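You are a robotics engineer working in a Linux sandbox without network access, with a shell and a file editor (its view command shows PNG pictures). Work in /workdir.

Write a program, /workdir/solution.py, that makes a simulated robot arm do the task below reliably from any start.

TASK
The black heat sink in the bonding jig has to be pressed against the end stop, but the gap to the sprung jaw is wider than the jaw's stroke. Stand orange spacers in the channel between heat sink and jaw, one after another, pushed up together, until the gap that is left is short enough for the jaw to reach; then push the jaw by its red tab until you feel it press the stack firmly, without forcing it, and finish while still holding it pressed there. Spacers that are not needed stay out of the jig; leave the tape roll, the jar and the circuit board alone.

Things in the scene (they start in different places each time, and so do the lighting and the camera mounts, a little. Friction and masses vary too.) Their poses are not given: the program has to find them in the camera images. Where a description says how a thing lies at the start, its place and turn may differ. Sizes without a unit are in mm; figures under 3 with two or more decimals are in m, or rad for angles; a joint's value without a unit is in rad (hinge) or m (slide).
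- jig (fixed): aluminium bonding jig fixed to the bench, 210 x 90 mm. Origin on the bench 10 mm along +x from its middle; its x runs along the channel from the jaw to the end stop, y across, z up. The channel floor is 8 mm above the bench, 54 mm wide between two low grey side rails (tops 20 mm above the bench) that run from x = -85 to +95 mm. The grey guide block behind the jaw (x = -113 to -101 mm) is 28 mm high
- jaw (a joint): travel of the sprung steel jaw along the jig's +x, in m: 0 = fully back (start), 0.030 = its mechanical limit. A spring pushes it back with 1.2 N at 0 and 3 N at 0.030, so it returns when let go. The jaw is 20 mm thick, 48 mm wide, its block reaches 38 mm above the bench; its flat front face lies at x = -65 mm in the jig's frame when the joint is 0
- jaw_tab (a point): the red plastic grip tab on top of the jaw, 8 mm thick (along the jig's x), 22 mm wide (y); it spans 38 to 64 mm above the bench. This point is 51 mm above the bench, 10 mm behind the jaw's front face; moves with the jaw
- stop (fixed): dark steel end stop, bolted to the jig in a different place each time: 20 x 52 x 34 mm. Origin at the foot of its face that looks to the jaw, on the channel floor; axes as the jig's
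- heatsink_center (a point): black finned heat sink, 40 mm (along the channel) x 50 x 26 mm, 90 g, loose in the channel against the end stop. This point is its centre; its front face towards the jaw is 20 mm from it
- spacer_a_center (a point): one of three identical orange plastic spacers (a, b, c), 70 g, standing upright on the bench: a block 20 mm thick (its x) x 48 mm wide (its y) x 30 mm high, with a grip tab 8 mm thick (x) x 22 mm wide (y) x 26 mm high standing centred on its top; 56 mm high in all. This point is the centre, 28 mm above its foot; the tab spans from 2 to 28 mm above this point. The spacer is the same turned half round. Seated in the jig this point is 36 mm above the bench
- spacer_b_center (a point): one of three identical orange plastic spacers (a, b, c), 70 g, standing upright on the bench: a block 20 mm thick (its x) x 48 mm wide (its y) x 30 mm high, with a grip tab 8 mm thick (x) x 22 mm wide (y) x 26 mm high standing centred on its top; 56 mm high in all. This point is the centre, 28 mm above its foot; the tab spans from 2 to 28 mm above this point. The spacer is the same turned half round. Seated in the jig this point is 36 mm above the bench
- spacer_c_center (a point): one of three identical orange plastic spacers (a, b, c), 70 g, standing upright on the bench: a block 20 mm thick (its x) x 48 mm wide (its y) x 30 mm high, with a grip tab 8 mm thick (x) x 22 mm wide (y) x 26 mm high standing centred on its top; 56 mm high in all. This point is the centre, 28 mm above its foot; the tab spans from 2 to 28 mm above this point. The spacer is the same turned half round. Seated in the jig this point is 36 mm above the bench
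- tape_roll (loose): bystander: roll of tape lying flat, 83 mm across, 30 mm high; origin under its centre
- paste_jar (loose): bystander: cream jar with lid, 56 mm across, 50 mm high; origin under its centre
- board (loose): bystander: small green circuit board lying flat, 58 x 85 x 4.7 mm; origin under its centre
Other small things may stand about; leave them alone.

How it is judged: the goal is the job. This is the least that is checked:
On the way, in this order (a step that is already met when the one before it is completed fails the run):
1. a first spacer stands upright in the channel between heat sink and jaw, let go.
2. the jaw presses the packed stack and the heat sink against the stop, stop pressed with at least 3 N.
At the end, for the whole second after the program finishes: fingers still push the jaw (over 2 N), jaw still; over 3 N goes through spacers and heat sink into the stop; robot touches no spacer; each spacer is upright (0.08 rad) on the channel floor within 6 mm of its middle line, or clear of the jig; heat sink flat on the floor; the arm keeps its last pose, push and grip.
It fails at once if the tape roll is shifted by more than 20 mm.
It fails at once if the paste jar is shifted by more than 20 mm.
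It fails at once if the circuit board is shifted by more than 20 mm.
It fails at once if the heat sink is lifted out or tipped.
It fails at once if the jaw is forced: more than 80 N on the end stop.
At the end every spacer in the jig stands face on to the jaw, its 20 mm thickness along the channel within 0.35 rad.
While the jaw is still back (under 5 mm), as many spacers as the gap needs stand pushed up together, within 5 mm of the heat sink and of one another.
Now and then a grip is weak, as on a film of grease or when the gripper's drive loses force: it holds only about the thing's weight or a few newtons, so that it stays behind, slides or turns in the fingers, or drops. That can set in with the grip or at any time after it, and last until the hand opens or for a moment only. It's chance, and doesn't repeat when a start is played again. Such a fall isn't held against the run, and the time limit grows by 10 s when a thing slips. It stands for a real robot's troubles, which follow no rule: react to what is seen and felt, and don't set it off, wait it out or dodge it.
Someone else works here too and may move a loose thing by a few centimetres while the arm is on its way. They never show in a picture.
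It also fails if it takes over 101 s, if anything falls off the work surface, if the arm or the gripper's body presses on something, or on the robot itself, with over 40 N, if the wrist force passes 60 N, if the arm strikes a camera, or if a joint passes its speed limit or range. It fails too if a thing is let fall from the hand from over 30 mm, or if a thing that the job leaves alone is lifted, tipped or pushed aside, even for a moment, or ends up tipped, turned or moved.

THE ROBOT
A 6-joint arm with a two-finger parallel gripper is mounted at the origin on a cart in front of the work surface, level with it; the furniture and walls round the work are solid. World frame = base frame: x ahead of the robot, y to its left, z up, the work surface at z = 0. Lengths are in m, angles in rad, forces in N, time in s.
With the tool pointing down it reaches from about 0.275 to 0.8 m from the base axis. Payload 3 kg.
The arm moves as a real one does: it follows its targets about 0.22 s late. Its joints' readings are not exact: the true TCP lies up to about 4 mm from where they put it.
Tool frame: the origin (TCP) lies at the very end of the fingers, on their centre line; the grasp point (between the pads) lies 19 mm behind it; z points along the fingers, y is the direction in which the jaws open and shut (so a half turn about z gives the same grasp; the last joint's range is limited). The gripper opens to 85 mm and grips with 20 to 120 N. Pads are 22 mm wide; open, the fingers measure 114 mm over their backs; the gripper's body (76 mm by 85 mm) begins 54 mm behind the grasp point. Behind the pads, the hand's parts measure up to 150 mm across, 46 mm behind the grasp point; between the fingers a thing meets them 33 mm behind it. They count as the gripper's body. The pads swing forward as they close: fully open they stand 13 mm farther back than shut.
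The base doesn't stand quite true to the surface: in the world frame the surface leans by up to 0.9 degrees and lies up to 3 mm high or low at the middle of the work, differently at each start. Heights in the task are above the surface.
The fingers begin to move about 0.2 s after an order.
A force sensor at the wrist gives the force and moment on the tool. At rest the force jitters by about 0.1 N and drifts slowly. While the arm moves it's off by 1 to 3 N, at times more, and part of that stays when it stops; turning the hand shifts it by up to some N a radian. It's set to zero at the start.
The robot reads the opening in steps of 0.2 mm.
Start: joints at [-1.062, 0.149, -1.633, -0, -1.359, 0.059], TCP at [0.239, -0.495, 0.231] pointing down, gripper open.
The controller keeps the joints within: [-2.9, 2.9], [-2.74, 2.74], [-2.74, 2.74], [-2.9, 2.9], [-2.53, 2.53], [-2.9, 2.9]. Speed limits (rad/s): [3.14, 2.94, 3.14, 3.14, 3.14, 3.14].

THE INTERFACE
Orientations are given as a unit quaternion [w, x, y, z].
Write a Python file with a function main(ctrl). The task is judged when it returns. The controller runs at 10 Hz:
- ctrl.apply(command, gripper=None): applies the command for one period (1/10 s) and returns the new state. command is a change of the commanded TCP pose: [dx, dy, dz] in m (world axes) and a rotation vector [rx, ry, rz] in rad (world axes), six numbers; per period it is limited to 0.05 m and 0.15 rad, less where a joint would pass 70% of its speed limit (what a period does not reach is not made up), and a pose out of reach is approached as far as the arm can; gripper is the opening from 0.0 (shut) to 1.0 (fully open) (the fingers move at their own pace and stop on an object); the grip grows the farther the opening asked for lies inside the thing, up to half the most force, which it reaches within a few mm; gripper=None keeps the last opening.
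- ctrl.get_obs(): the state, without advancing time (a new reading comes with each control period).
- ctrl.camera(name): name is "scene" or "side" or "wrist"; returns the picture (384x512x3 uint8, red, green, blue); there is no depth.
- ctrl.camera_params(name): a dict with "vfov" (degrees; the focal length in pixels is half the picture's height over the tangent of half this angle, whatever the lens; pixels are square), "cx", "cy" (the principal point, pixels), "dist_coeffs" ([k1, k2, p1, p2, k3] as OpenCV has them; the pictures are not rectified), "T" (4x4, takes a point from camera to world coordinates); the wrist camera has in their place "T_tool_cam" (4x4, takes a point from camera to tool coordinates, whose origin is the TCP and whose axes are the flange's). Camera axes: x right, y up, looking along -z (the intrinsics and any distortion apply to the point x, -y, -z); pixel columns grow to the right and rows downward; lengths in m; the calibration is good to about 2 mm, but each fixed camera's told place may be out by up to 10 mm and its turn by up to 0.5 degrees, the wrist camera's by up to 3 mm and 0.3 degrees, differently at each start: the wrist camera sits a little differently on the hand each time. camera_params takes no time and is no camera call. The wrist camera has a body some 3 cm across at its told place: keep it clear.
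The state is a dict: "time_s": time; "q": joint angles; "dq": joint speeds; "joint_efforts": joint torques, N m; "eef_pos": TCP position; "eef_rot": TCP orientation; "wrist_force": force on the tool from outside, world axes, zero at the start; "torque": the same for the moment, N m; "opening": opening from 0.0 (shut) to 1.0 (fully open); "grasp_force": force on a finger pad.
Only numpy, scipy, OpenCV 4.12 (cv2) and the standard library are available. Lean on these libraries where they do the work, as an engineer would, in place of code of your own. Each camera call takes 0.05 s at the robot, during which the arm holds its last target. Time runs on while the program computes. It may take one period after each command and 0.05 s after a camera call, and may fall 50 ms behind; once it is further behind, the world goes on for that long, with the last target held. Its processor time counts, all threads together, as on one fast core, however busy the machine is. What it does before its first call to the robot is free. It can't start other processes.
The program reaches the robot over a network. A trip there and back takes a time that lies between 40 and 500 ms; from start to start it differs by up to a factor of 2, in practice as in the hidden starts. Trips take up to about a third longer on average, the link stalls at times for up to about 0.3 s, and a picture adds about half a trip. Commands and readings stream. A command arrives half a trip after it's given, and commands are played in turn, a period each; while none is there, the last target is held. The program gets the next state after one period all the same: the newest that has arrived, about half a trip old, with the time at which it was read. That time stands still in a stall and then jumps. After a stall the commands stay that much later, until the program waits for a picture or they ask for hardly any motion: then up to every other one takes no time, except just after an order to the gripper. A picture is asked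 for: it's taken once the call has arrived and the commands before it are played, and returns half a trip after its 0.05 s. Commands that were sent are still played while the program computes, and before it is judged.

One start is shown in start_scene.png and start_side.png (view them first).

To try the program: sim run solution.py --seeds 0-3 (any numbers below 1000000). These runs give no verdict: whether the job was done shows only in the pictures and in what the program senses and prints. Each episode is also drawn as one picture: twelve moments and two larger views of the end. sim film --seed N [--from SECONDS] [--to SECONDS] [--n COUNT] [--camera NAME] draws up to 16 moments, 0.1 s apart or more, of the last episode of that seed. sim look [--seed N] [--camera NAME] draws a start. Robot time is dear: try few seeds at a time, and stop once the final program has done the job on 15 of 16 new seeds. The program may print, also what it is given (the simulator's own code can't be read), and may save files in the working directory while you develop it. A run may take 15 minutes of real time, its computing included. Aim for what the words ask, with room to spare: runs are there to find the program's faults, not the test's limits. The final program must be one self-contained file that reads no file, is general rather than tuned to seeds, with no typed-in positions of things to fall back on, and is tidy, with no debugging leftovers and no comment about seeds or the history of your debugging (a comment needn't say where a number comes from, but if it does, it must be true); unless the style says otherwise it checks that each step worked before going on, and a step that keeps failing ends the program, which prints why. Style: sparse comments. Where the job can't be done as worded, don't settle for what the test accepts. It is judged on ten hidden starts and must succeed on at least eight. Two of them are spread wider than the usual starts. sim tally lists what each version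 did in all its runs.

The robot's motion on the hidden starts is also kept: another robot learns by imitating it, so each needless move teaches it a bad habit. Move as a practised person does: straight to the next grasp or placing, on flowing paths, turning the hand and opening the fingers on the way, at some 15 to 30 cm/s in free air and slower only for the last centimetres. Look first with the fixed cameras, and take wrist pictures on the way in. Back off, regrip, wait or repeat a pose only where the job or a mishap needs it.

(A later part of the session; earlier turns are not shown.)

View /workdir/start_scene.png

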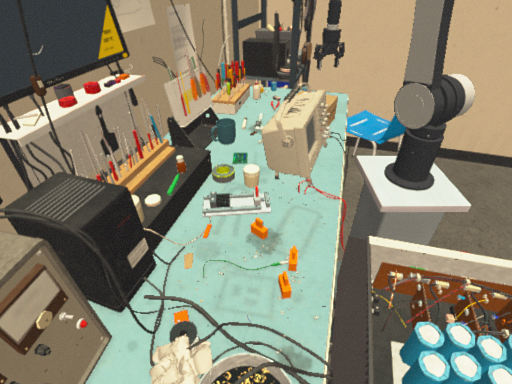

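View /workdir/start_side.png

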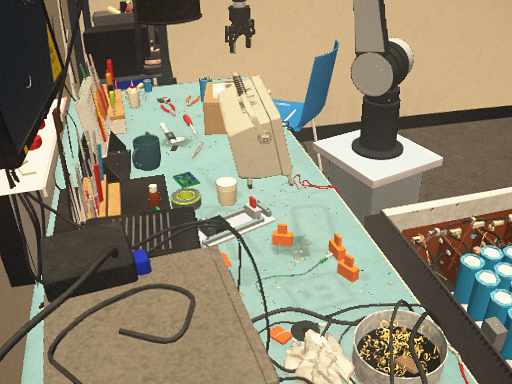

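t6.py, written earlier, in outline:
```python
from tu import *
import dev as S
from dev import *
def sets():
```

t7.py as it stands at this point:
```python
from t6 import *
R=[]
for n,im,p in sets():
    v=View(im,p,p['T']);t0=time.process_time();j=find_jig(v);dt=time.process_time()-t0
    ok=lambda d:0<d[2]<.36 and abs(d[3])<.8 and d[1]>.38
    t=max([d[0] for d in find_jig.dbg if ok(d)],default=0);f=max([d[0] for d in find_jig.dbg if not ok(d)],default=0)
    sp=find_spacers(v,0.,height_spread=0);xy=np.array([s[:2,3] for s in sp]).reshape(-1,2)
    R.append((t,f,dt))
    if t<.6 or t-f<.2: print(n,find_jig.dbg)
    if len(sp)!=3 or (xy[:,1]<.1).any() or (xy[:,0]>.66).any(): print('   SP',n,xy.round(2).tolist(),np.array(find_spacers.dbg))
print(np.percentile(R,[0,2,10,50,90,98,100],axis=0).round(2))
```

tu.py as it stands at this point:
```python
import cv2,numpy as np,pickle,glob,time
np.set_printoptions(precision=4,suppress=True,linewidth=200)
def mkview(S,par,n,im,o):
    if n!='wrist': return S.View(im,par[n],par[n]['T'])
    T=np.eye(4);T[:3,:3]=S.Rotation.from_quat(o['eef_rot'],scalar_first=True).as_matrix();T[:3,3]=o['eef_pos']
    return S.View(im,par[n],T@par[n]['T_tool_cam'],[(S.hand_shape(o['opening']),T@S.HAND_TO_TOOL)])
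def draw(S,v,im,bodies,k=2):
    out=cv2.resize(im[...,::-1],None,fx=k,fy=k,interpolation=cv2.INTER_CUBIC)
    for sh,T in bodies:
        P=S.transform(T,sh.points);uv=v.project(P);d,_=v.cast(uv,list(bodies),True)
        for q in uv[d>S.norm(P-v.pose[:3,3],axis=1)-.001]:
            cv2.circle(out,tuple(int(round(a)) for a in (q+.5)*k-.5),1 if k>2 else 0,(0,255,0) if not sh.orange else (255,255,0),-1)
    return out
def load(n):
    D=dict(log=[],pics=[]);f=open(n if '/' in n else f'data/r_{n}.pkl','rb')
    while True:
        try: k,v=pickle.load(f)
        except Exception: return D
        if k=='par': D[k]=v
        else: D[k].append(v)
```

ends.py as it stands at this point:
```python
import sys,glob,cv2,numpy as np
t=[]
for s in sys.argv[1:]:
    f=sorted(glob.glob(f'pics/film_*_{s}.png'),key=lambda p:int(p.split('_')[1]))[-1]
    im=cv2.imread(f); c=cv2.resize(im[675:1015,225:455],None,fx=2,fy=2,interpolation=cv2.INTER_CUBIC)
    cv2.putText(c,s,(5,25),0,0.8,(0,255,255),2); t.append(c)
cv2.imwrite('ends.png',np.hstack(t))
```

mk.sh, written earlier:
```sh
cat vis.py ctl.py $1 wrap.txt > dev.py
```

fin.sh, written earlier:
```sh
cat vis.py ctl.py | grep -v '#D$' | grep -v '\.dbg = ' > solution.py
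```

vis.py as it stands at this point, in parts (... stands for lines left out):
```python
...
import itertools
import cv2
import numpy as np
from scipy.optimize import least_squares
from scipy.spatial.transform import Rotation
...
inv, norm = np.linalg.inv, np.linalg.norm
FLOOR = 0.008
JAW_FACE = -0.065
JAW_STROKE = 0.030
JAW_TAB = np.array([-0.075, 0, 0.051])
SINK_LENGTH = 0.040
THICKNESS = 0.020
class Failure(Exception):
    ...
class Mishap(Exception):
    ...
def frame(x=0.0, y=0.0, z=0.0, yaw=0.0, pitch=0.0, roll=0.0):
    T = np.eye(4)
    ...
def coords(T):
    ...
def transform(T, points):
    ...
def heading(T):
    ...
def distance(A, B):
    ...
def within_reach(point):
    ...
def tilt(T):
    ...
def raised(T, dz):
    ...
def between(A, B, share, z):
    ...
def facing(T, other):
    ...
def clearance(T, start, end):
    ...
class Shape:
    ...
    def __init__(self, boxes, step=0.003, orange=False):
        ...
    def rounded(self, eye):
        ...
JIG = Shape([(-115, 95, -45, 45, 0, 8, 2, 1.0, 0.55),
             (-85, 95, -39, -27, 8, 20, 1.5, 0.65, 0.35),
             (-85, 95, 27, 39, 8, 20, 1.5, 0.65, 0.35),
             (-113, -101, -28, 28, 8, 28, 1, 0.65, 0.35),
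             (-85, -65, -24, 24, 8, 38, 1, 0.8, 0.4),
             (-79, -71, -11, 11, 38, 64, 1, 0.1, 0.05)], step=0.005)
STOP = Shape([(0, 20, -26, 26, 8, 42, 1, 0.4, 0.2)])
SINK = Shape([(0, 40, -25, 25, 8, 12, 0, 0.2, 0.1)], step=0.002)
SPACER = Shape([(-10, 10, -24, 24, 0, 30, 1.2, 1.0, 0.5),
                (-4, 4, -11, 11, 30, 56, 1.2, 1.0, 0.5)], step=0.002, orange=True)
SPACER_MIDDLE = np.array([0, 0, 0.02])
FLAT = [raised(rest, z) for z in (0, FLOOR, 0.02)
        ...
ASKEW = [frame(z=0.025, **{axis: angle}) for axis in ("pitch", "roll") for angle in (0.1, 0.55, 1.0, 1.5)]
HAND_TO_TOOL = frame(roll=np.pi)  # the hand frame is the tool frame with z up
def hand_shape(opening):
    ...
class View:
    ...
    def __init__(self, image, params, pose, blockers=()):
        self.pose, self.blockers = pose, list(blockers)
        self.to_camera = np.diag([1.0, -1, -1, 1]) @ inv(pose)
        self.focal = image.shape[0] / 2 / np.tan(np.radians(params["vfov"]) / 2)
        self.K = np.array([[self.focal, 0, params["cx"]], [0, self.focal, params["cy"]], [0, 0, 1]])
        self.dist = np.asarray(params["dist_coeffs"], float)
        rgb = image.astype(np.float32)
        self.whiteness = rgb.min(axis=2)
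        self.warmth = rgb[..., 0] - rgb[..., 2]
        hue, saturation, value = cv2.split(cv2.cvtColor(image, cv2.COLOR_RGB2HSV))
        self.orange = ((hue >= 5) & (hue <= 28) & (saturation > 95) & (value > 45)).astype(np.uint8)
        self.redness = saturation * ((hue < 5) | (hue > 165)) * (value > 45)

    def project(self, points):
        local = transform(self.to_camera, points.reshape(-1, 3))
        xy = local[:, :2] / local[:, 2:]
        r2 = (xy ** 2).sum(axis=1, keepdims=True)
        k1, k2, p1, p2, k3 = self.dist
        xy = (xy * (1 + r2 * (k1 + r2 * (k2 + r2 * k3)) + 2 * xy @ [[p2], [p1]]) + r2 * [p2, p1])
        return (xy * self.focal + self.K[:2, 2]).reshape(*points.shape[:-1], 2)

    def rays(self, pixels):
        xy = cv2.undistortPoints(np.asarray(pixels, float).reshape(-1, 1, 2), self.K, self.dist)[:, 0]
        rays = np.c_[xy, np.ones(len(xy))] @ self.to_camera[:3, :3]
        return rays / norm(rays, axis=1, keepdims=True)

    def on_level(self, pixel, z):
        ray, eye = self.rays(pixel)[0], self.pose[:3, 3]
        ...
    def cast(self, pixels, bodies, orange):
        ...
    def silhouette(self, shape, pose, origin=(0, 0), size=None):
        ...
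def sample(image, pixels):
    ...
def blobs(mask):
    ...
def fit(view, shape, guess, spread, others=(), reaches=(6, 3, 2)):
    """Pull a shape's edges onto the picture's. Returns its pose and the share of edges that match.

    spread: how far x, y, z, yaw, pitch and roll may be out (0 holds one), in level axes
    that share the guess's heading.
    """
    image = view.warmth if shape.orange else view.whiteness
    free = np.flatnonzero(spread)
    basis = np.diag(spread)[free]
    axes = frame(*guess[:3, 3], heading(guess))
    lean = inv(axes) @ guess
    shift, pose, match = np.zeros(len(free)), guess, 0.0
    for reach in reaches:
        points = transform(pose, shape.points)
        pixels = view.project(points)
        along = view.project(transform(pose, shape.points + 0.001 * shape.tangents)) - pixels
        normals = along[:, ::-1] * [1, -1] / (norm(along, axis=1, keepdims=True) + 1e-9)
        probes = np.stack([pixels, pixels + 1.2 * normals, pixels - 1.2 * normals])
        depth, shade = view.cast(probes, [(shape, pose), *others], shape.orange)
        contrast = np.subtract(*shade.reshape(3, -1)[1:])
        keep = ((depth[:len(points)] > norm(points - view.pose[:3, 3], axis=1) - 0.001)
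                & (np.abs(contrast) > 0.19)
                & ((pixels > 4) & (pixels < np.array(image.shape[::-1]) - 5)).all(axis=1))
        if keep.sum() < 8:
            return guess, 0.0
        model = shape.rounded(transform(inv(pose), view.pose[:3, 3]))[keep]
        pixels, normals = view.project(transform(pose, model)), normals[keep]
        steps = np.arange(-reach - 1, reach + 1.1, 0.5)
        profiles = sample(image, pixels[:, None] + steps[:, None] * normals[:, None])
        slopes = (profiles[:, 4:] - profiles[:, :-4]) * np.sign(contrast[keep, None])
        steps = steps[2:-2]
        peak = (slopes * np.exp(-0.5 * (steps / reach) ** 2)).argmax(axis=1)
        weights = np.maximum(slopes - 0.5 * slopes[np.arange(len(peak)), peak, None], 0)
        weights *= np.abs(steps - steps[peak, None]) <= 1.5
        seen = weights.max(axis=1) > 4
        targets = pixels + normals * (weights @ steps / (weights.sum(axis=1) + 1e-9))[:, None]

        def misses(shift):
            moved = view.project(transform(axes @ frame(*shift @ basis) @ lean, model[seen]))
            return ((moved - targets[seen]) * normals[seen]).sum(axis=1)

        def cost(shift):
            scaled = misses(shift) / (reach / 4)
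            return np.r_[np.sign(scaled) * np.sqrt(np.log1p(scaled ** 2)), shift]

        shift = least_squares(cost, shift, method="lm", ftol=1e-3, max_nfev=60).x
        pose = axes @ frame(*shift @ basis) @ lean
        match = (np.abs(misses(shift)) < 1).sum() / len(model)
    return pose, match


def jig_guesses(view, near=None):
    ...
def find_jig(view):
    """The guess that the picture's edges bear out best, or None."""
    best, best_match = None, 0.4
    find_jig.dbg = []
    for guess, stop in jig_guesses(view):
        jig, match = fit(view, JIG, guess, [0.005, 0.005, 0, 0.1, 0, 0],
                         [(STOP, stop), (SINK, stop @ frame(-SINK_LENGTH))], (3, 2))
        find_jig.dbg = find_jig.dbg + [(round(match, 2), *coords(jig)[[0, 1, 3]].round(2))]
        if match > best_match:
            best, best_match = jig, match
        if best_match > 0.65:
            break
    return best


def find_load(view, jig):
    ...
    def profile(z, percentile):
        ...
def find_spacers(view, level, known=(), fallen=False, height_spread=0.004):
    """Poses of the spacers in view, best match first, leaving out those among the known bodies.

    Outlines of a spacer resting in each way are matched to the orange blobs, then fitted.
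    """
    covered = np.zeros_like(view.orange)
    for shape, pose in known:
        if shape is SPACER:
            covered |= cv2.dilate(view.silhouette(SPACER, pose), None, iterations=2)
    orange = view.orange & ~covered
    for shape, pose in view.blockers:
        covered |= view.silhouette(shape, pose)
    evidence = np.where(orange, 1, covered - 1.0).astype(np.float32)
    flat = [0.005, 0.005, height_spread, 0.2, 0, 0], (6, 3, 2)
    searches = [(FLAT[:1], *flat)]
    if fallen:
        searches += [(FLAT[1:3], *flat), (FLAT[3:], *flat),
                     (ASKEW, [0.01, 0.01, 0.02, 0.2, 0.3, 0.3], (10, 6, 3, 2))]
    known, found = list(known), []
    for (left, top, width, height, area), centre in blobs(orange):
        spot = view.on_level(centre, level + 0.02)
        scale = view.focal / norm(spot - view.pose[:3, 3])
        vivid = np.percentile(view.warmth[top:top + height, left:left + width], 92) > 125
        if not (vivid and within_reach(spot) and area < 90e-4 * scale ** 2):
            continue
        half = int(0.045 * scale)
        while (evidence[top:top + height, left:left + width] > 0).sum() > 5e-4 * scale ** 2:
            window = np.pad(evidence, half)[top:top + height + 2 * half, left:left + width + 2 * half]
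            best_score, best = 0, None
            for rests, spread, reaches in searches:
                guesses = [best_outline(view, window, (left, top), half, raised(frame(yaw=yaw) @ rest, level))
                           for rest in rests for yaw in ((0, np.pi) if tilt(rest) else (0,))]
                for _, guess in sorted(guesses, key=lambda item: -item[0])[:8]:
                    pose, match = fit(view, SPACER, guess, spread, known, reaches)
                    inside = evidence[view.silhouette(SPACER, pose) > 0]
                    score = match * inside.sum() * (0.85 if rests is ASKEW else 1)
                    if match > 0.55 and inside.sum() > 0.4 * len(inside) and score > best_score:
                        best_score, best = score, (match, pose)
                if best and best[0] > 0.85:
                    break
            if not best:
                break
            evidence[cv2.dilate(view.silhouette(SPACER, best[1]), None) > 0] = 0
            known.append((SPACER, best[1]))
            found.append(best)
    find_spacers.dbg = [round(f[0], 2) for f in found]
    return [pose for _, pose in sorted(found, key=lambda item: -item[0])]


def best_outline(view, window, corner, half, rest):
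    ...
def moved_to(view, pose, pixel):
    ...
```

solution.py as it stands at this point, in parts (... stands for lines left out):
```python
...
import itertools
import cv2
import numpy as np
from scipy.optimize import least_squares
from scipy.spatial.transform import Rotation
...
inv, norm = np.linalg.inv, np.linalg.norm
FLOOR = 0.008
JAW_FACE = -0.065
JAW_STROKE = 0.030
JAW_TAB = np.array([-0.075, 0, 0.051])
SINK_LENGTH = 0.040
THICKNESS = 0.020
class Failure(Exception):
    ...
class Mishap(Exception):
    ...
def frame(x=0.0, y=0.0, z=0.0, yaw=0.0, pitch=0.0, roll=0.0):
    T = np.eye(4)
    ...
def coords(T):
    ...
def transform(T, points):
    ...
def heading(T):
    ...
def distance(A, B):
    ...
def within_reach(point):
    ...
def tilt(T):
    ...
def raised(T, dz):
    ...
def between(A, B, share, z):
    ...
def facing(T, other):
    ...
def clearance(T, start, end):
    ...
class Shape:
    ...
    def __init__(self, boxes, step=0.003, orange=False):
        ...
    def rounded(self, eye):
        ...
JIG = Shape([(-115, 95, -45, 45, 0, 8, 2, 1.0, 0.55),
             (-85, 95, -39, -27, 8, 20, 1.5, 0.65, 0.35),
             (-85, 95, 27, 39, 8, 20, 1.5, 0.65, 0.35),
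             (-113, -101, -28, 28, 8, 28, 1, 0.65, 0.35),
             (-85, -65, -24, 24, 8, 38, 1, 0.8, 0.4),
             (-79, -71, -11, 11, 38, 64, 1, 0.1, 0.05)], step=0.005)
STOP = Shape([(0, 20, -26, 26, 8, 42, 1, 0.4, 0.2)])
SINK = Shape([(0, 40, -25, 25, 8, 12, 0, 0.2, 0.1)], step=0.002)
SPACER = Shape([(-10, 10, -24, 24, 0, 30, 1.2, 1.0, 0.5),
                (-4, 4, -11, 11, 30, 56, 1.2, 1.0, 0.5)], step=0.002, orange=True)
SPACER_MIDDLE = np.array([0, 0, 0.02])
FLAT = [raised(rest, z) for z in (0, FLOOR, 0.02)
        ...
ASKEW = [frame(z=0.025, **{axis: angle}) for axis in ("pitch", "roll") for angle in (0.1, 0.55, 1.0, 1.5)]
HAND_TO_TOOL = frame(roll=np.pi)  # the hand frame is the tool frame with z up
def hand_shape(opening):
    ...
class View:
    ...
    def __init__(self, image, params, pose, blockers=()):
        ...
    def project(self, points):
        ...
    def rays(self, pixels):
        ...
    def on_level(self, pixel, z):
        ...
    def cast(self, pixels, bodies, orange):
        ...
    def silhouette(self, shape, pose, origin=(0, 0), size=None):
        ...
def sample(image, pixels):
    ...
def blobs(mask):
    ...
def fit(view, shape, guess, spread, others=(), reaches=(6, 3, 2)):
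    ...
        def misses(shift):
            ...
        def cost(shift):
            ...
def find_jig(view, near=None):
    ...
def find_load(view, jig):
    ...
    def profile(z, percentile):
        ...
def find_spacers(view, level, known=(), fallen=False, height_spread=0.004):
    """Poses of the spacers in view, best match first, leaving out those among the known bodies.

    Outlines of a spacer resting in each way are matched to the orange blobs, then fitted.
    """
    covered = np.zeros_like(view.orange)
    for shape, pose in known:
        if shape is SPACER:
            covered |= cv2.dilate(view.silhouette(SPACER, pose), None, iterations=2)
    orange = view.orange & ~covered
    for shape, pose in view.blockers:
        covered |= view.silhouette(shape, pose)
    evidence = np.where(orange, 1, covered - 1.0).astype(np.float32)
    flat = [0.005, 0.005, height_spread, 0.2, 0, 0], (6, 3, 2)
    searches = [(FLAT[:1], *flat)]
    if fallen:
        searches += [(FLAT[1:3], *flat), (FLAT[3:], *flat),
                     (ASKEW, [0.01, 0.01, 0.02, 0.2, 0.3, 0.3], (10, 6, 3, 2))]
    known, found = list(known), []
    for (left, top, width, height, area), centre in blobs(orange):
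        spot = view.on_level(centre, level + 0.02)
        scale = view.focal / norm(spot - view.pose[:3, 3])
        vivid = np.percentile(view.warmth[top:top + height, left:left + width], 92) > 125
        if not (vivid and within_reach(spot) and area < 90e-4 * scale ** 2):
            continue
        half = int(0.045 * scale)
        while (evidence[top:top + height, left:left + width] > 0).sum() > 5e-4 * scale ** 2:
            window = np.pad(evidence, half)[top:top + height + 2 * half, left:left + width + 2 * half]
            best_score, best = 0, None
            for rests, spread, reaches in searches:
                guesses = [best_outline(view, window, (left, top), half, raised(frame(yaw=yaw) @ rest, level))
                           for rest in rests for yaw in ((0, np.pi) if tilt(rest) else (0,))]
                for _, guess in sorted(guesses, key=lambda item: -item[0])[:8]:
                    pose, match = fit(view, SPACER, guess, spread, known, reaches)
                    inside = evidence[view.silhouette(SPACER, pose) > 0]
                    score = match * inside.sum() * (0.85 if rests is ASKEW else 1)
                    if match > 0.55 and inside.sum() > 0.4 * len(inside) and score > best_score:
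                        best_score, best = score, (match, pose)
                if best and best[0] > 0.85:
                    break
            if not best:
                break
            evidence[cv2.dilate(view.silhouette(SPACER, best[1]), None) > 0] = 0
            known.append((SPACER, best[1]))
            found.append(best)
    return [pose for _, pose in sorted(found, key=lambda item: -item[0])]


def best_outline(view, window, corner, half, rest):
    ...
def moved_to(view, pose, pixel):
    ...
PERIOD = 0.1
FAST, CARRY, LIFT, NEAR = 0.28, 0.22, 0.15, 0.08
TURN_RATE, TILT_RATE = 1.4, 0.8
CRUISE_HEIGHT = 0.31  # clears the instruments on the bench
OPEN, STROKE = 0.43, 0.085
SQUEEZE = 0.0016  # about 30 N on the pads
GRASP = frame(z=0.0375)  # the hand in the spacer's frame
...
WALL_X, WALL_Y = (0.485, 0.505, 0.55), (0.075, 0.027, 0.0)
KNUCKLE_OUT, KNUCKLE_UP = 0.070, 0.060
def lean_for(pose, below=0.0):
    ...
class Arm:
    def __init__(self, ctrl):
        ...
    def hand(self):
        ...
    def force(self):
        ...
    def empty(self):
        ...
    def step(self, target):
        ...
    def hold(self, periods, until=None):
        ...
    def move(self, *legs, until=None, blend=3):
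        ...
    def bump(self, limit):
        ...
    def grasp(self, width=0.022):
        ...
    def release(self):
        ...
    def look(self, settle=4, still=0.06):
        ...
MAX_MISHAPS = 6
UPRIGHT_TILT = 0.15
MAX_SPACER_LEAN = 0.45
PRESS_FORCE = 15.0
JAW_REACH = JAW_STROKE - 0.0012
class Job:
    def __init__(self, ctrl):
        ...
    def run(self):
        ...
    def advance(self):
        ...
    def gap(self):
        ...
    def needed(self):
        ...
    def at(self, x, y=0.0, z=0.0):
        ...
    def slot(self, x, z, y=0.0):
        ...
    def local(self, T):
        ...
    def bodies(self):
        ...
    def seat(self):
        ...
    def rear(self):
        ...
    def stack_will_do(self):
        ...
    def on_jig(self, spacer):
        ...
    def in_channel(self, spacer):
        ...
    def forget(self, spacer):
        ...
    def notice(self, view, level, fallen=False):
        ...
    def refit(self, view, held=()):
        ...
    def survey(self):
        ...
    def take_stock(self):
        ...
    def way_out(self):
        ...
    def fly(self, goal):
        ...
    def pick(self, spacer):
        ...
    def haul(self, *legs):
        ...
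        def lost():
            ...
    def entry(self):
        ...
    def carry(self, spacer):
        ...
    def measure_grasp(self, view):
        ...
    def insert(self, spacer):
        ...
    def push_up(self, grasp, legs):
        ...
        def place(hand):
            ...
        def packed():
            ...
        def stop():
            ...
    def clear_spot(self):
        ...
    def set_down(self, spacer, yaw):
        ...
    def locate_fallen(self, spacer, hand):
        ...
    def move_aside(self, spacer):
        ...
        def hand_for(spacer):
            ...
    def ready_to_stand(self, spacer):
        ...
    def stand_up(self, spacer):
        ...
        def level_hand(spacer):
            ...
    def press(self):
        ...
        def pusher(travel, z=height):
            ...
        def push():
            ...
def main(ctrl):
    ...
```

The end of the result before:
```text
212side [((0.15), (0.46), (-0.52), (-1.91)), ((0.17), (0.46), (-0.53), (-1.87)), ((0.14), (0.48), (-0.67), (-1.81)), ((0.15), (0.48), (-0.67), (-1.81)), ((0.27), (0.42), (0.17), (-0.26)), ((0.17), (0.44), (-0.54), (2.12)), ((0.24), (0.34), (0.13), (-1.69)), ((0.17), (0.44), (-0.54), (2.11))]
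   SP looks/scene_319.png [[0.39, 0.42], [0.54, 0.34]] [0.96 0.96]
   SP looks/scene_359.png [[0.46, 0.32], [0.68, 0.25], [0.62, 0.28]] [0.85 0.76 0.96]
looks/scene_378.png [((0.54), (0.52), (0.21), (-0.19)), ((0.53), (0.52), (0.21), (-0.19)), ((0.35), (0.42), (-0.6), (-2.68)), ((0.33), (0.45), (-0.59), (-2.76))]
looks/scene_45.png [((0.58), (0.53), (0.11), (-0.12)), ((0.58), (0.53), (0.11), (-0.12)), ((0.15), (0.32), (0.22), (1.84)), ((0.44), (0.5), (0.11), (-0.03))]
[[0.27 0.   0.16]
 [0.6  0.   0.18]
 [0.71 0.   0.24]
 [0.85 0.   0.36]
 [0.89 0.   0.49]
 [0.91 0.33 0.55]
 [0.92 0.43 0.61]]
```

```bash
cd /workdir && sed -i 's/best, best_match = None, 0.4$/best, best_match = None, 0.45/' vis.py && sh mk.sh && cat > t8.py <<'E'
from t6 import *
o=[]
for n,im,p in sets():
    if n[-7:-4] in('319','359'):
        v=View(im,p,p['T']);sp=find_spacers(v,0.,height_spread=0)
        o.append(draw(S,v,im,[(SPACER,s) for s in sp],5)[800:1550,800:1700])
cv2.imwrite('z.png',np.hstack(o))
E
python3 t8.py
```

View /workdir/z.png

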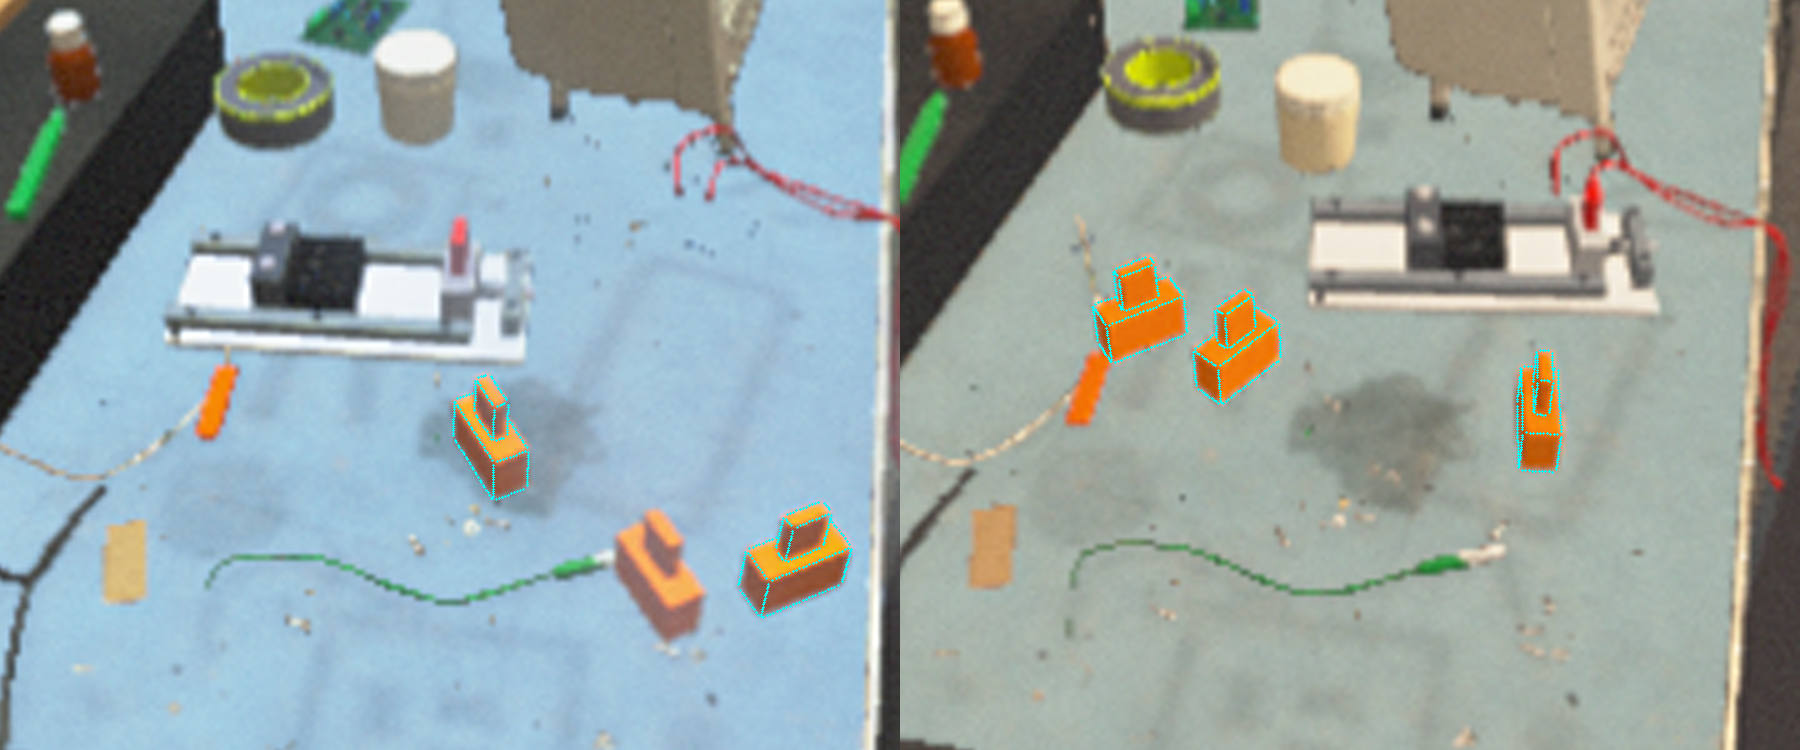

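```bash
cd /workdir && cat > t8.py <<'E'
from t6 import *
W=[]
for n,im,p in sets():
    v=View(im,p,p['T'])
    if n[-7:-4]=='319':
        h=cv2.cvtColor(im,cv2.COLOR_RGB2HSV)
        print(h[268:288:2,284:301:2,0]);print(h[268:288:2,284:301:2,1]);print(v.warmth[268:288:2,284:301:2])
        for (l,t,w,hh,a),c in blobs(v.orange):
            if within_reach(v.on_level(c,.02)) and a>30: print(c,a,np.percentile(v.warmth[t:t+hh,l:l+w],92))
E
python3 t8.py
```

```text
[[  9  16   9   0   5  16 179 102 102]
 [  3  13  14   2   6   4 116 102 102]
 [  4   5  16  10   0   5   5 102 102]
 [  2   2   9  16   8   4  14   1 102]
 [169   3   2  12  17  17  17  15 107]
 [103   0   2   4  16  17  17  16   9]
 [102 103   4   2   6  15   9   5 124]
 [103 104 131   4   2   4   2   7 114]
 [102 102 101 174   4   5   4   5 103]
 [102 102 102 105   3   5 174 112 103]]
[[134 155 138  53 100 160  60  63  65]
 [ 75 155 152  63  66  84  21  65  62]
 [ 66  91 153 140  59  82  70  65  65]
 [ 72  63 135 159 129  84 153  38  68]
 [ 18  72  68 145 158 153 165 145  49]
 [ 64  48  66  84 157 159 164 166  98]
 [ 64  51  70  65 125 160 149 104  21]
 [ 65  67  19  69  68  89  84  91  27]
 [ 68  67  63  35  75  84  89  82  50]
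 [ 69  68  66  53  58  88  44  18  63]]
[[118. 150. 123.  30.  67. 158.  48. -54. -56.]
 [ 44. 151. 147.  37.  37.  50. -14. -56. -54.]
 [ 37.  59. 149. 125.  32.  51.  62. -57. -57.]
 [ 40.  35. 114. 155. 105.  51. 148.  33. -60.]
 [  7.  40.  38. 134. 154. 149. 160. 140. -42.]
 [-56.  27.  37.  50. 153. 153. 159. 162.  90.]
 [-56. -41.  40.  36.  98. 157. 138.  67. -12.]
 [-56. -57.  -7.  38.  38.  54.  49.  54. -19.]
 [-59. -58. -55.  16.  43.  52.  53.  48. -40.]
 [-60. -58. -56. -42.  33.  52.  21. -11. -55.]]
[323.6507 108.5411] 146 90.0
[202.8571 240.1143] 70 245.0
[257.6418 247.2239] 201 186.20001
[318.9855 271.4473] 275 208.80002
[291.6514 274.1009] 109 153.0
[437.1389 277.9861] 144 47.0
[394.3871 283.7742] 31 98.96
[379.744 288.112] 125 41.0
[457.4293 300.7105] 601 56.0
[494.0082 288.3878] 245 61.0
[407.9607 294.524 ] 229 41.0
[426.3871 295.4516] 62 40.0
[496.5769 310.7871] 728 57.0
[388.4182 306.8909] 55 104.80002
[418.9931 319.7014] 288 49.28003
[480.9444 329.8333] 36 66.76
```

```bash
cd /workdir && cp dev.py dev_old.py && python3 - <<'E'
s=open('vis.py').read()
a='''        self.orange = ((hue >= 5) & (hue <= 28) & (saturation > 95) & (value > 45)).astype(np.uint8)
'''
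b='''        lit = (hue >= 5) & (hue <= 28) & (saturation > 95)
        shaded = (hue >= 1) & (hue <= 9) & (saturation > 55) & (saturation < 120)
        self.orange = ((lit | shaded) & (value > 45)).astype(np.uint8)
'''
assert a in s
open('vis.py','w').write(s.replace(a,b))
E
sh mk.sh; python3 t7.py | sed 's/np.float64//g'
cat > t9.py <<'E'
from tu import *
import dev as S, dev_old as O, importlib.util
import solution_v15 as V
n=bad=0;m=[]
for f in sorted(glob.glob('data/r_*')):
    D=load(f);first=True
    for k,p in enumerate(D['pics']):
        if p[2]['grasp_force']>5: continue
        a=S.find_spacers(mkview(S,D['par'],*p[:3]),0.);b=O.find_spacers(mkview(O,D['par'],*p[:3]),0.)
        n+=1
        d=max([min([S.distance(x,y) for y in b],default=1) for x in a],default=0)
        if len(a)!=len(b) or d>.001: print(f,k,p[0],len(a),len(b),round(d,4),np.array(S.find_spacers.dbg),np.array(O.find_spacers.dbg))
        if p[0]=='scene' and k==0: r=S.find_jig(mkview(S,D['par'],*p[:3]));r0=V.find_jig(mkview(V,D['par'],*p[:3]))
        if p[0]=='wrist' and first:
            first=False;v=mkview(S,D['par'],*p[:3]);g=next((j for j,_ in S.jig_guesses(v,r)),None);g0=V.find_jig(mkview(V,D['par'],*p[:3]),r0)
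            if g is None or g0 is None: print(f,'none',g is None,g0 is None)
            else: m.append([S.distance(g,g0),S.heading(g)-S.heading(g0),S.heading(r)-S.heading(g),S.heading(r0)-S.heading(g),S.distance(r,g),S.distance(r0,g)])
print(n,np.abs(m).max(0),np.abs(m).mean(0))
E
python3 t9.py
```

```text
212side [((0.17), (0.46), (-0.53), (-1.88)), ((0.18), (0.46), (-0.53), (-1.88)), ((0.27), (0.42), (0.17), (-0.26)), ((0.12), (0.45), (-0.53), (1.9)), ((0.12), (0.45), (-0.53), (1.89)), ((0.27), (0.42), (0.17), (-0.26))]
   SP looks/scene_359.png [[0.46, 0.32], [0.68, 0.25], [0.62, 0.28]] [0.85 0.77 0.96]
looks/scene_378.png [((0.54), (0.52), (0.21), (-0.19)), ((0.53), (0.52), (0.21), (-0.19)), ((0.24), (0.51), (-0.65), (-1.73)), ((0.35), (0.42), (-0.6), (-2.68))]
looks/scene_45.png [((0.58), (0.53), (0.11), (-0.12)), ((0.58), (0.53), (0.11), (-0.12)), ((0.42), (0.5), (0.11), (-0.05)), ((0.19), (0.31), (0.09), (-2.81)), ((0.11), (0.29), (0.09), (-2.41))]
[[0.27 0.   0.14]
 [0.6  0.   0.16]
 [0.73 0.   0.22]
 [0.85 0.   0.35]
 [0.89 0.   0.45]
 [0.91 0.37 0.53]
 [0.92 0.46 0.77]]
data/r_882590.pkl 0 scene 3 3 0.0014 [0.95 0.98 0.98] [0.95 0.98 0.98]
123 [0.     0.     0.0291 0.15   0.0143 0.0165] [0.     0.     0.0122 0.0833 0.0093 0.0096]
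```

```bash
cd /workdir && sh fin.sh && python3 -m pyflakes solution.py 2>/dev/null; grep -n 'dbg\|#D' solution.py; awk 'length>120' solution.py; sim run solution.py --seeds 212,319 && python3 ends.py 212 319
```

View /workdir/ends.png

```text
seed 212: ran (19.82 s, 0.88 s of it while the program computed)
  peaks (forces smoothed over 0.04 s; joint_speed as a share of its limit): {'wrist_N': 22.68, 'joint_speed': 0.32}
  printed:
    The gap of 41 mm needs 1 spacer(s).
    Holding the jaw against the stack with 17 N.
seed 319: ran (32.17 s, 2.09 s of it while the program computed)
  peaks (forces smoothed over 0.04 s; joint_speed as a share of its limit): {'wrist_N': 19.06, 'joint_speed': 0.27}; upsets: ['spacer_a was moved 15 mm at 5.4 s']
  printed:
    The gap of 51 mm needs 2 spacer(s).
    Mishap: the spacer is not standing where it was
    Holding the jaw against the stack with 16 N.
seed 212 drawn, picture: /workdir/pics/film_49_212.png
seed 319 drawn, picture: /workdir/pics/film_49_319.png
2 run
```

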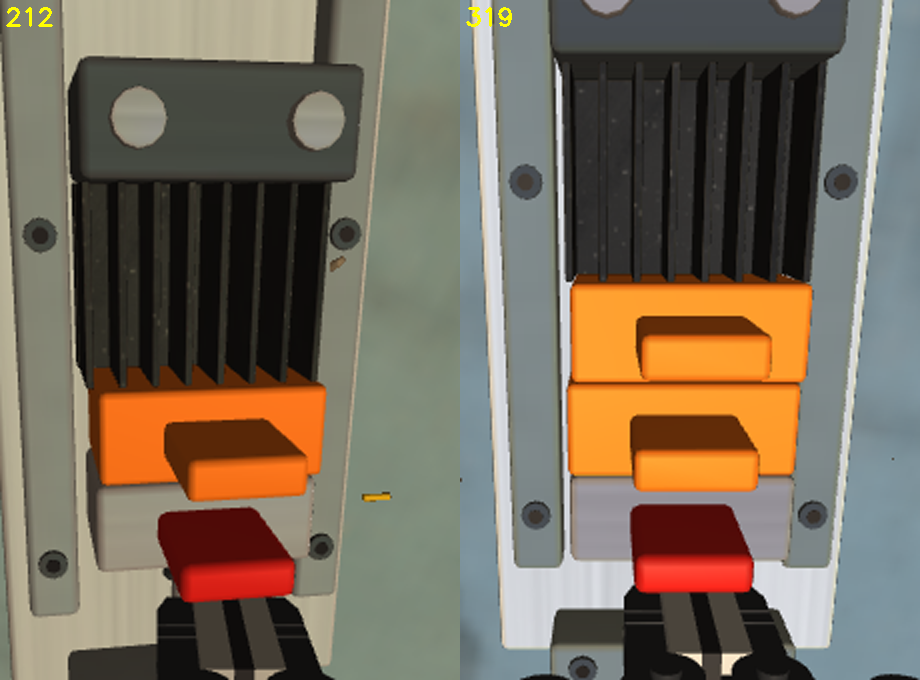

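```bash
cd /workdir && sim run dev.py --seeds 319 | sed 's/np.float64//g'; cat > t8.py <<'E'
from tu import *
import dev as S,os
f=sorted(glob.glob('data/r_*'),key=os.path.getmtime)[-1];D=load(f);o=[]
for p in D['pics'][:8]:
    v=mkview(S,D['par'],*p[:3]);im=p[1][...,::-1].copy();m=im.copy();m[v.orange>0]=(255,0,255);o.append(np.vstack([im,m]))
cv2.imwrite('z.png',cv2.resize(np.hstack(o[1:7]),None,fx=.65,fy=.65,interpolation=cv2.INTER_AREA))
E
python3 t8.py
```

View /workdir/z.png

```text
seed 319: ran (31.88 s, 2.12 s of it while the program computed)
  peaks (forces smoothed over 0.04 s; joint_speed as a share of its limit): {'wrist_N': 19.51, 'joint_speed': 0.27}; upsets: ['spacer_a was moved 15 mm at 5.3 s']
  printed:
    0.0 data/r_730354.pkl
    0.5 [ 0.62    0.1997  0.     -0.0978  0.      0.    ] [((0.89), (0.62), (0.2), (-0.1))] [(0.96), (0.96), (0.96)]
    4.6 The gap of 51 mm needs 2 spacer(s).
    4.7 [ 0.6255  0.2018 -0.0056 -0.1013  0.0049  0.    ] 0.872 ((-0.014499999999999964), (0.026092614795445113)) 3
    6.2 spacer [ 0.535   0.3289 -0.0077  0.4773] [(0.76), (0.95), (0.95)]
    6.2        [ 0.5346  0.3246 -0.0043  0.474 ]
    7.7 grip 0.2472 30.3709 [-1.4867  0.8002  8.1265]
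    9.7 held [-0.0009  0.0004  0.0359  0.0096 -0.0259 -0.0002] 0.9905 0 0
    9.7   refit [ 0.6233  0.1992 -0.0033 -0.1037] 0.8291
    9.7   stop 0.0261 0.0267 0.9211
    11.7   seated [-0.      0.0001  0.0026] 0.0259 [-3.4848 -0.5467 -0.6739] 29.9322
    13.5 Mishap: the spacer is not standing where it was
    14.9   refit [ 0.623   0.1993 -0.0025 -0.1045] 0.8428
    14.9   last [-0.0243 -0.0007] 0.0052 0.9259 seat -0.0233
    16.1   stock 1 [(array([-0.184,  0.211, -0.002]), (0.0)), (array([-0.252,  0.187, -0.004]), (0.0)), (array([ 0.057,  0.072, -0.164]), (0.92))] [(0.72)]
    18.0 spacer [ 0.462   0.4288 -0.0039  0.4517] [(0.94), (1.0)]
    18.0        [ 0.4637  0.4281 -0.0032  0.4495]
    19.5 grip 0.2472 30.1701 [-1.202   0.6129  8.946 ]
    22.0 held [ 0.0002  0.0007  0.0371  0.0029 -0.0255 -0.0001] 1.0 0 0
    22.1   refit [ 0.6238  0.1994 -0.0031 -0.1035] 0.8442
    22.1   last [-0.0244 -0.0007] 0.0095 0.9404 seat -0.0233
    23.9   seated [-0.0008  0.0002  0.0023] 0.0255 [-3.386  -0.4151 -0.143 ] 29.7028
    25.7   refit [ 0.6236  0.1996 -0.0033 -0.1044] 0.7889
    25.8   last [-0.0447 -0.0005] 0.0251 1.0 seat -0.0433
    30.4 press 0.0117 0.0134 [-15.3812   3.0753  11.5828]
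    30.4 Holding the jaw against the stack with 16 N.
seed 319 drawn, picture: /workdir/pics/film_50_319.png
1 run
```

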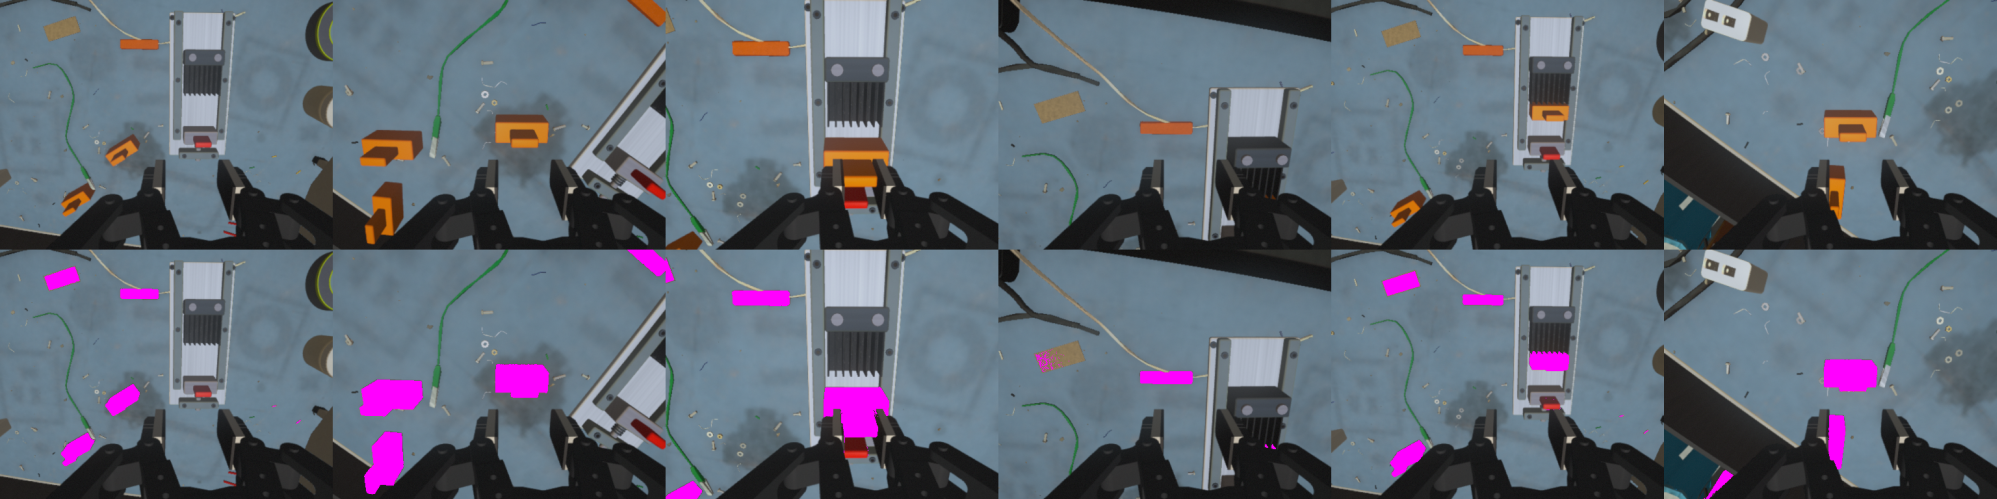

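```bash
cd /workdir && cp dev.py dev_old.py && python3 - <<'E'
s=open('vis.py').read()
def r(a,b):
    global s
    assert s.count(a)==1,a
    s=s.replace(a,b)
r('''                    if match > 0.55 and inside.sum() > 0.4 * len(inside) and score > best_score:
''','''                    points = transform(pose, SPACER.points)
                    if (score > best_score and match > 0.55 and inside.sum() > 0.4 * len(inside)
                            and view.shows(view.project(points)).mean() > 0.85 and points[:, 2].min() > level - 0.02):
''')
r('''        keep = ((depth[:len(points)] > norm(points - view.pose[:3, 3], axis=1) - 0.001)
                & (np.abs(contrast) > 0.19)
                & ((pixels > 4) & (pixels < np.array(image.shape[::-1]) - 5)).all(axis=1))
''','''        keep = ((depth[:len(points)] > norm(points - view.pose[:3, 3], axis=1) - 0.001)
                & (np.abs(contrast) > 0.19) & view.shows(pixels))
''')
r('''    def rays(self, pixels):
''','''    def shows(self, pixels):
        return ((pixels > 4) & (pixels < np.array(self.orange.shape[::-1]) - 5)).all(axis=1)

    def rays(self, pixels):
''')
open('vis.py','w').write(s)
E
sh mk.sh; cat > t9.py <<'E'
from tu import *
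import dev as S, dev_old as O
n=0
for f in sorted(glob.glob('data/r_*')):
    D=load(f)
    for k,p in enumerate(D['pics']):
        if p[2]['grasp_force']>5 or p[0]!='wrist': continue
        for fallen in (False,True):
            if fallen and p[2]['eef_pos'][2]<.15: continue
            a=S.find_spacers(mkview(S,D['par'],*p[:3]),0.,fallen=fallen);b=O.find_spacers(mkview(O,D['par'],*p[:3]),0.,fallen=fallen);n+=1
            for y,m in zip(b,sorted(O.find_spacers.dbg)[::-1]):
                if min([S.distance(x,y) for x in a],default=1)>.003: print('dropped',f,k,fallen,y[:3,3].round(3),round(S.tilt(y),2),m)
            for y,m in zip(a,sorted(S.find_spacers.dbg)[::-1]):
                if y[0,3]>.64 or S.tilt(y)>.1 or abs(y[2,3])>.016: print('   kept',f,k,fallen,y[:3,3].round(3),round(S.tilt(y),2),m)
print(n)
E
python3 t9.py; python3 t7.py | grep SP
```

```text
dropped data/r_102986.pkl 1 True [0.656 0.276 0.058] 0.86 0.86
dropped data/r_102986.pkl 2 False [0.654 0.299 0.003] 0.0 0.9
   kept data/r_102986.pkl 4 False [ 0.649  0.299 -0.001] 0.0 1.0
dropped data/r_106430.pkl 1 False [ 0.451  0.426 -0.005] 0.0 0.99
dropped data/r_106430.pkl 1 True [ 0.451  0.426 -0.005] 0.0 0.99
   kept data/r_125186.pkl 4 True [0.51  0.226 0.015] 0.31 0.97
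dropped data/r_125186.pkl 8 False [ 0.54   0.198 -0.   ] 0.0 1.0
dropped data/r_126831.pkl 9 True [0.512 0.239 0.019] 1.66 0.76
   kept data/r_126831.pkl 9 True [0.421 0.391 0.01 ] 1.57 0.95
   kept data/r_126831.pkl 11 True [0.48  0.422 0.009] 1.57 0.96
dropped data/r_129226.pkl 4 False [ 0.462  0.447 -0.008] 0.0 0.99
dropped data/r_129226.pkl 4 False [ 0.543  0.418 -0.006] 0.0 0.98
dropped data/r_138326.pkl 1 False [ 0.451  0.424 -0.003] 0.0 1.0
dropped data/r_138326.pkl 1 False [ 0.508  0.386 -0.003] 0.0 0.96
dropped data/r_138326.pkl 1 True [ 0.451  0.424 -0.003] 0.0 1.0
dropped data/r_138326.pkl 1 True [ 0.508  0.386 -0.003] 0.0 0.96
dropped data/r_164077.pkl 1 False [ 0.515  0.486 -0.002] 0.0 0.98
dropped data/r_164077.pkl 1 True [ 0.515  0.486 -0.002] 0.0 0.98
dropped data/r_176998.pkl 1 False [ 0.563  0.42  -0.006] 0.0 1.0
dropped data/r_176998.pkl 1 True [ 0.563  0.42  -0.006] 0.0 1.0
dropped data/r_176998.pkl 2 False [ 0.563  0.418 -0.001] 0.0 0.98
dropped data/r_334577.pkl 1 False [ 0.451  0.425 -0.005] 0.0 0.99
dropped data/r_334577.pkl 1 True [ 0.451  0.425 -0.005] 0.0 0.99
dropped data/r_334577.pkl 7 False [ 0.452  0.424 -0.001] 0.0 0.96
dropped data/r_334577.pkl 7 True [ 0.452  0.424 -0.001] 0.0 0.96
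   kept data/r_378986.pkl 4 True [0.547 0.16  0.014] 1.57 0.85
   kept data/r_378986.pkl 11 True [0.443 0.35  0.007] 1.57 0.83
   kept data/r_378986.pkl 11 True [0.536 0.154 0.007] 0.67 0.64
dropped data/r_486648.pkl 2 True [ 0.695  0.282 -0.004] 0.29 0.78
dropped data/r_486648.pkl 5 False [ 0.415  0.362 -0.005] 0.0 1.0
dropped data/r_486648.pkl 5 False [ 0.505  0.325 -0.005] 0.0 0.98
dropped data/r_488518.pkl 2 False [ 0.436  0.469 -0.003] 0.0 0.99
dropped data/r_488518.pkl 2 False [ 0.5    0.464 -0.003] 0.0 0.95
dropped data/r_490532.pkl 1 False [ 0.586  0.402 -0.002] 0.0 0.92
dropped data/r_490532.pkl 1 True [ 0.586  0.402 -0.002] 0.0 0.92
dropped data/r_490532.pkl 2 False [ 0.587  0.4   -0.001] 0.0 0.98
dropped data/r_730354.pkl 1 True [ 0.697  0.309 -0.181] 0.29 0.62
dropped data/r_730354.pkl 2 False [0.688 0.272 0.   ] 0.0 0.78
dropped data/r_730354.pkl 5 True [ 0.686  0.265 -0.171] 0.95 0.72
dropped data/r_744533.pkl 9 True [0.582 0.365 0.014] 1.57 0.6
   kept data/r_744533.pkl 9 True [0.519 0.213 0.015] 0.59 0.94
   kept data/r_744533.pkl 9 True [0.421 0.394 0.01 ] 1.57 0.85
dropped data/r_839487.pkl 1 False [ 0.451  0.426 -0.005] 0.0 0.99
dropped data/r_839487.pkl 1 True [ 0.451  0.426 -0.005] 0.0 0.99
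dropped data/r_851193.pkl 1 False [ 0.533  0.382 -0.006] 0.0 0.92
dropped data/r_851193.pkl 1 True [ 0.533  0.382 -0.006] 0.0 0.92
dropped data/r_856731.pkl 1 True [0.634 0.286 0.022] 1.36 0.87
dropped data/r_856731.pkl 2 False [0.653 0.297 0.002] 0.0 0.9
   kept data/r_856731.pkl 4 False [0.649 0.298 0.   ] 0.0 1.0
140
   SP looks/scene_359.png [[0.46, 0.32], [0.68, 0.25], [0.62, 0.28]] [0.85 0.76 0.96]
```

```bash
cd /workdir && python3 - <<'E'
s=open('vis.py').read()
a=s.index('                    points = transform(pose, SPACER.points)\n');b=s.index('                        best_score, best = score, (match, pose)')
s=s[:a]+'''                    points = transform(pose, SPACER.points)
                    whole = view.shows(view.project(points)).mean() > 0.85
                    if (score > best_score and match > (0.55 if whole else 0.9)
                            and inside.sum() > 0.4 * len(inside) and points[:, 2].min() > level - 0.02):
'''+s[b:]
open('vis.py','w').write(s)
E
sh mk.sh; sh fin.sh; python3 t9.py; awk 'length>120' solution.py
```

```text
dropped data/r_102986.pkl 1 True [0.656 0.276 0.058] 0.86 0.86
dropped data/r_102986.pkl 2 False [0.654 0.299 0.003] 0.0 0.9
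   kept data/r_102986.pkl 4 False [ 0.649  0.299 -0.001] 0.0 1.0
   kept data/r_125186.pkl 4 True [0.51  0.226 0.015] 0.31 0.97
dropped data/r_126831.pkl 9 True [0.512 0.239 0.019] 1.66 0.76
   kept data/r_126831.pkl 9 True [0.421 0.391 0.01 ] 1.57 0.95
   kept data/r_126831.pkl 11 True [0.48  0.422 0.009] 1.57 0.96
   kept data/r_378986.pkl 4 True [0.547 0.16  0.014] 1.57 0.85
   kept data/r_378986.pkl 11 True [0.443 0.35  0.007] 1.57 0.83
   kept data/r_378986.pkl 11 True [0.536 0.154 0.007] 0.67 0.64
dropped data/r_486648.pkl 2 True [ 0.695  0.282 -0.004] 0.29 0.78
dropped data/r_730354.pkl 1 True [ 0.697  0.309 -0.181] 0.29 0.62
dropped data/r_730354.pkl 2 False [0.688 0.272 0.   ] 0.0 0.78
dropped data/r_730354.pkl 5 True [ 0.686  0.265 -0.171] 0.95 0.72
dropped data/r_744533.pkl 9 True [0.582 0.365 0.014] 1.57 0.6
   kept data/r_744533.pkl 9 True [0.519 0.213 0.015] 0.59 0.94
   kept data/r_744533.pkl 9 True [0.421 0.394 0.01 ] 1.57 0.85
dropped data/r_856731.pkl 1 True [0.634 0.286 0.022] 1.36 0.87
dropped data/r_856731.pkl 2 False [0.653 0.297 0.002] 0.0 0.9
   kept data/r_856731.pkl 4 False [0.649 0.298 0.   ] 0.0 1.0
140
```

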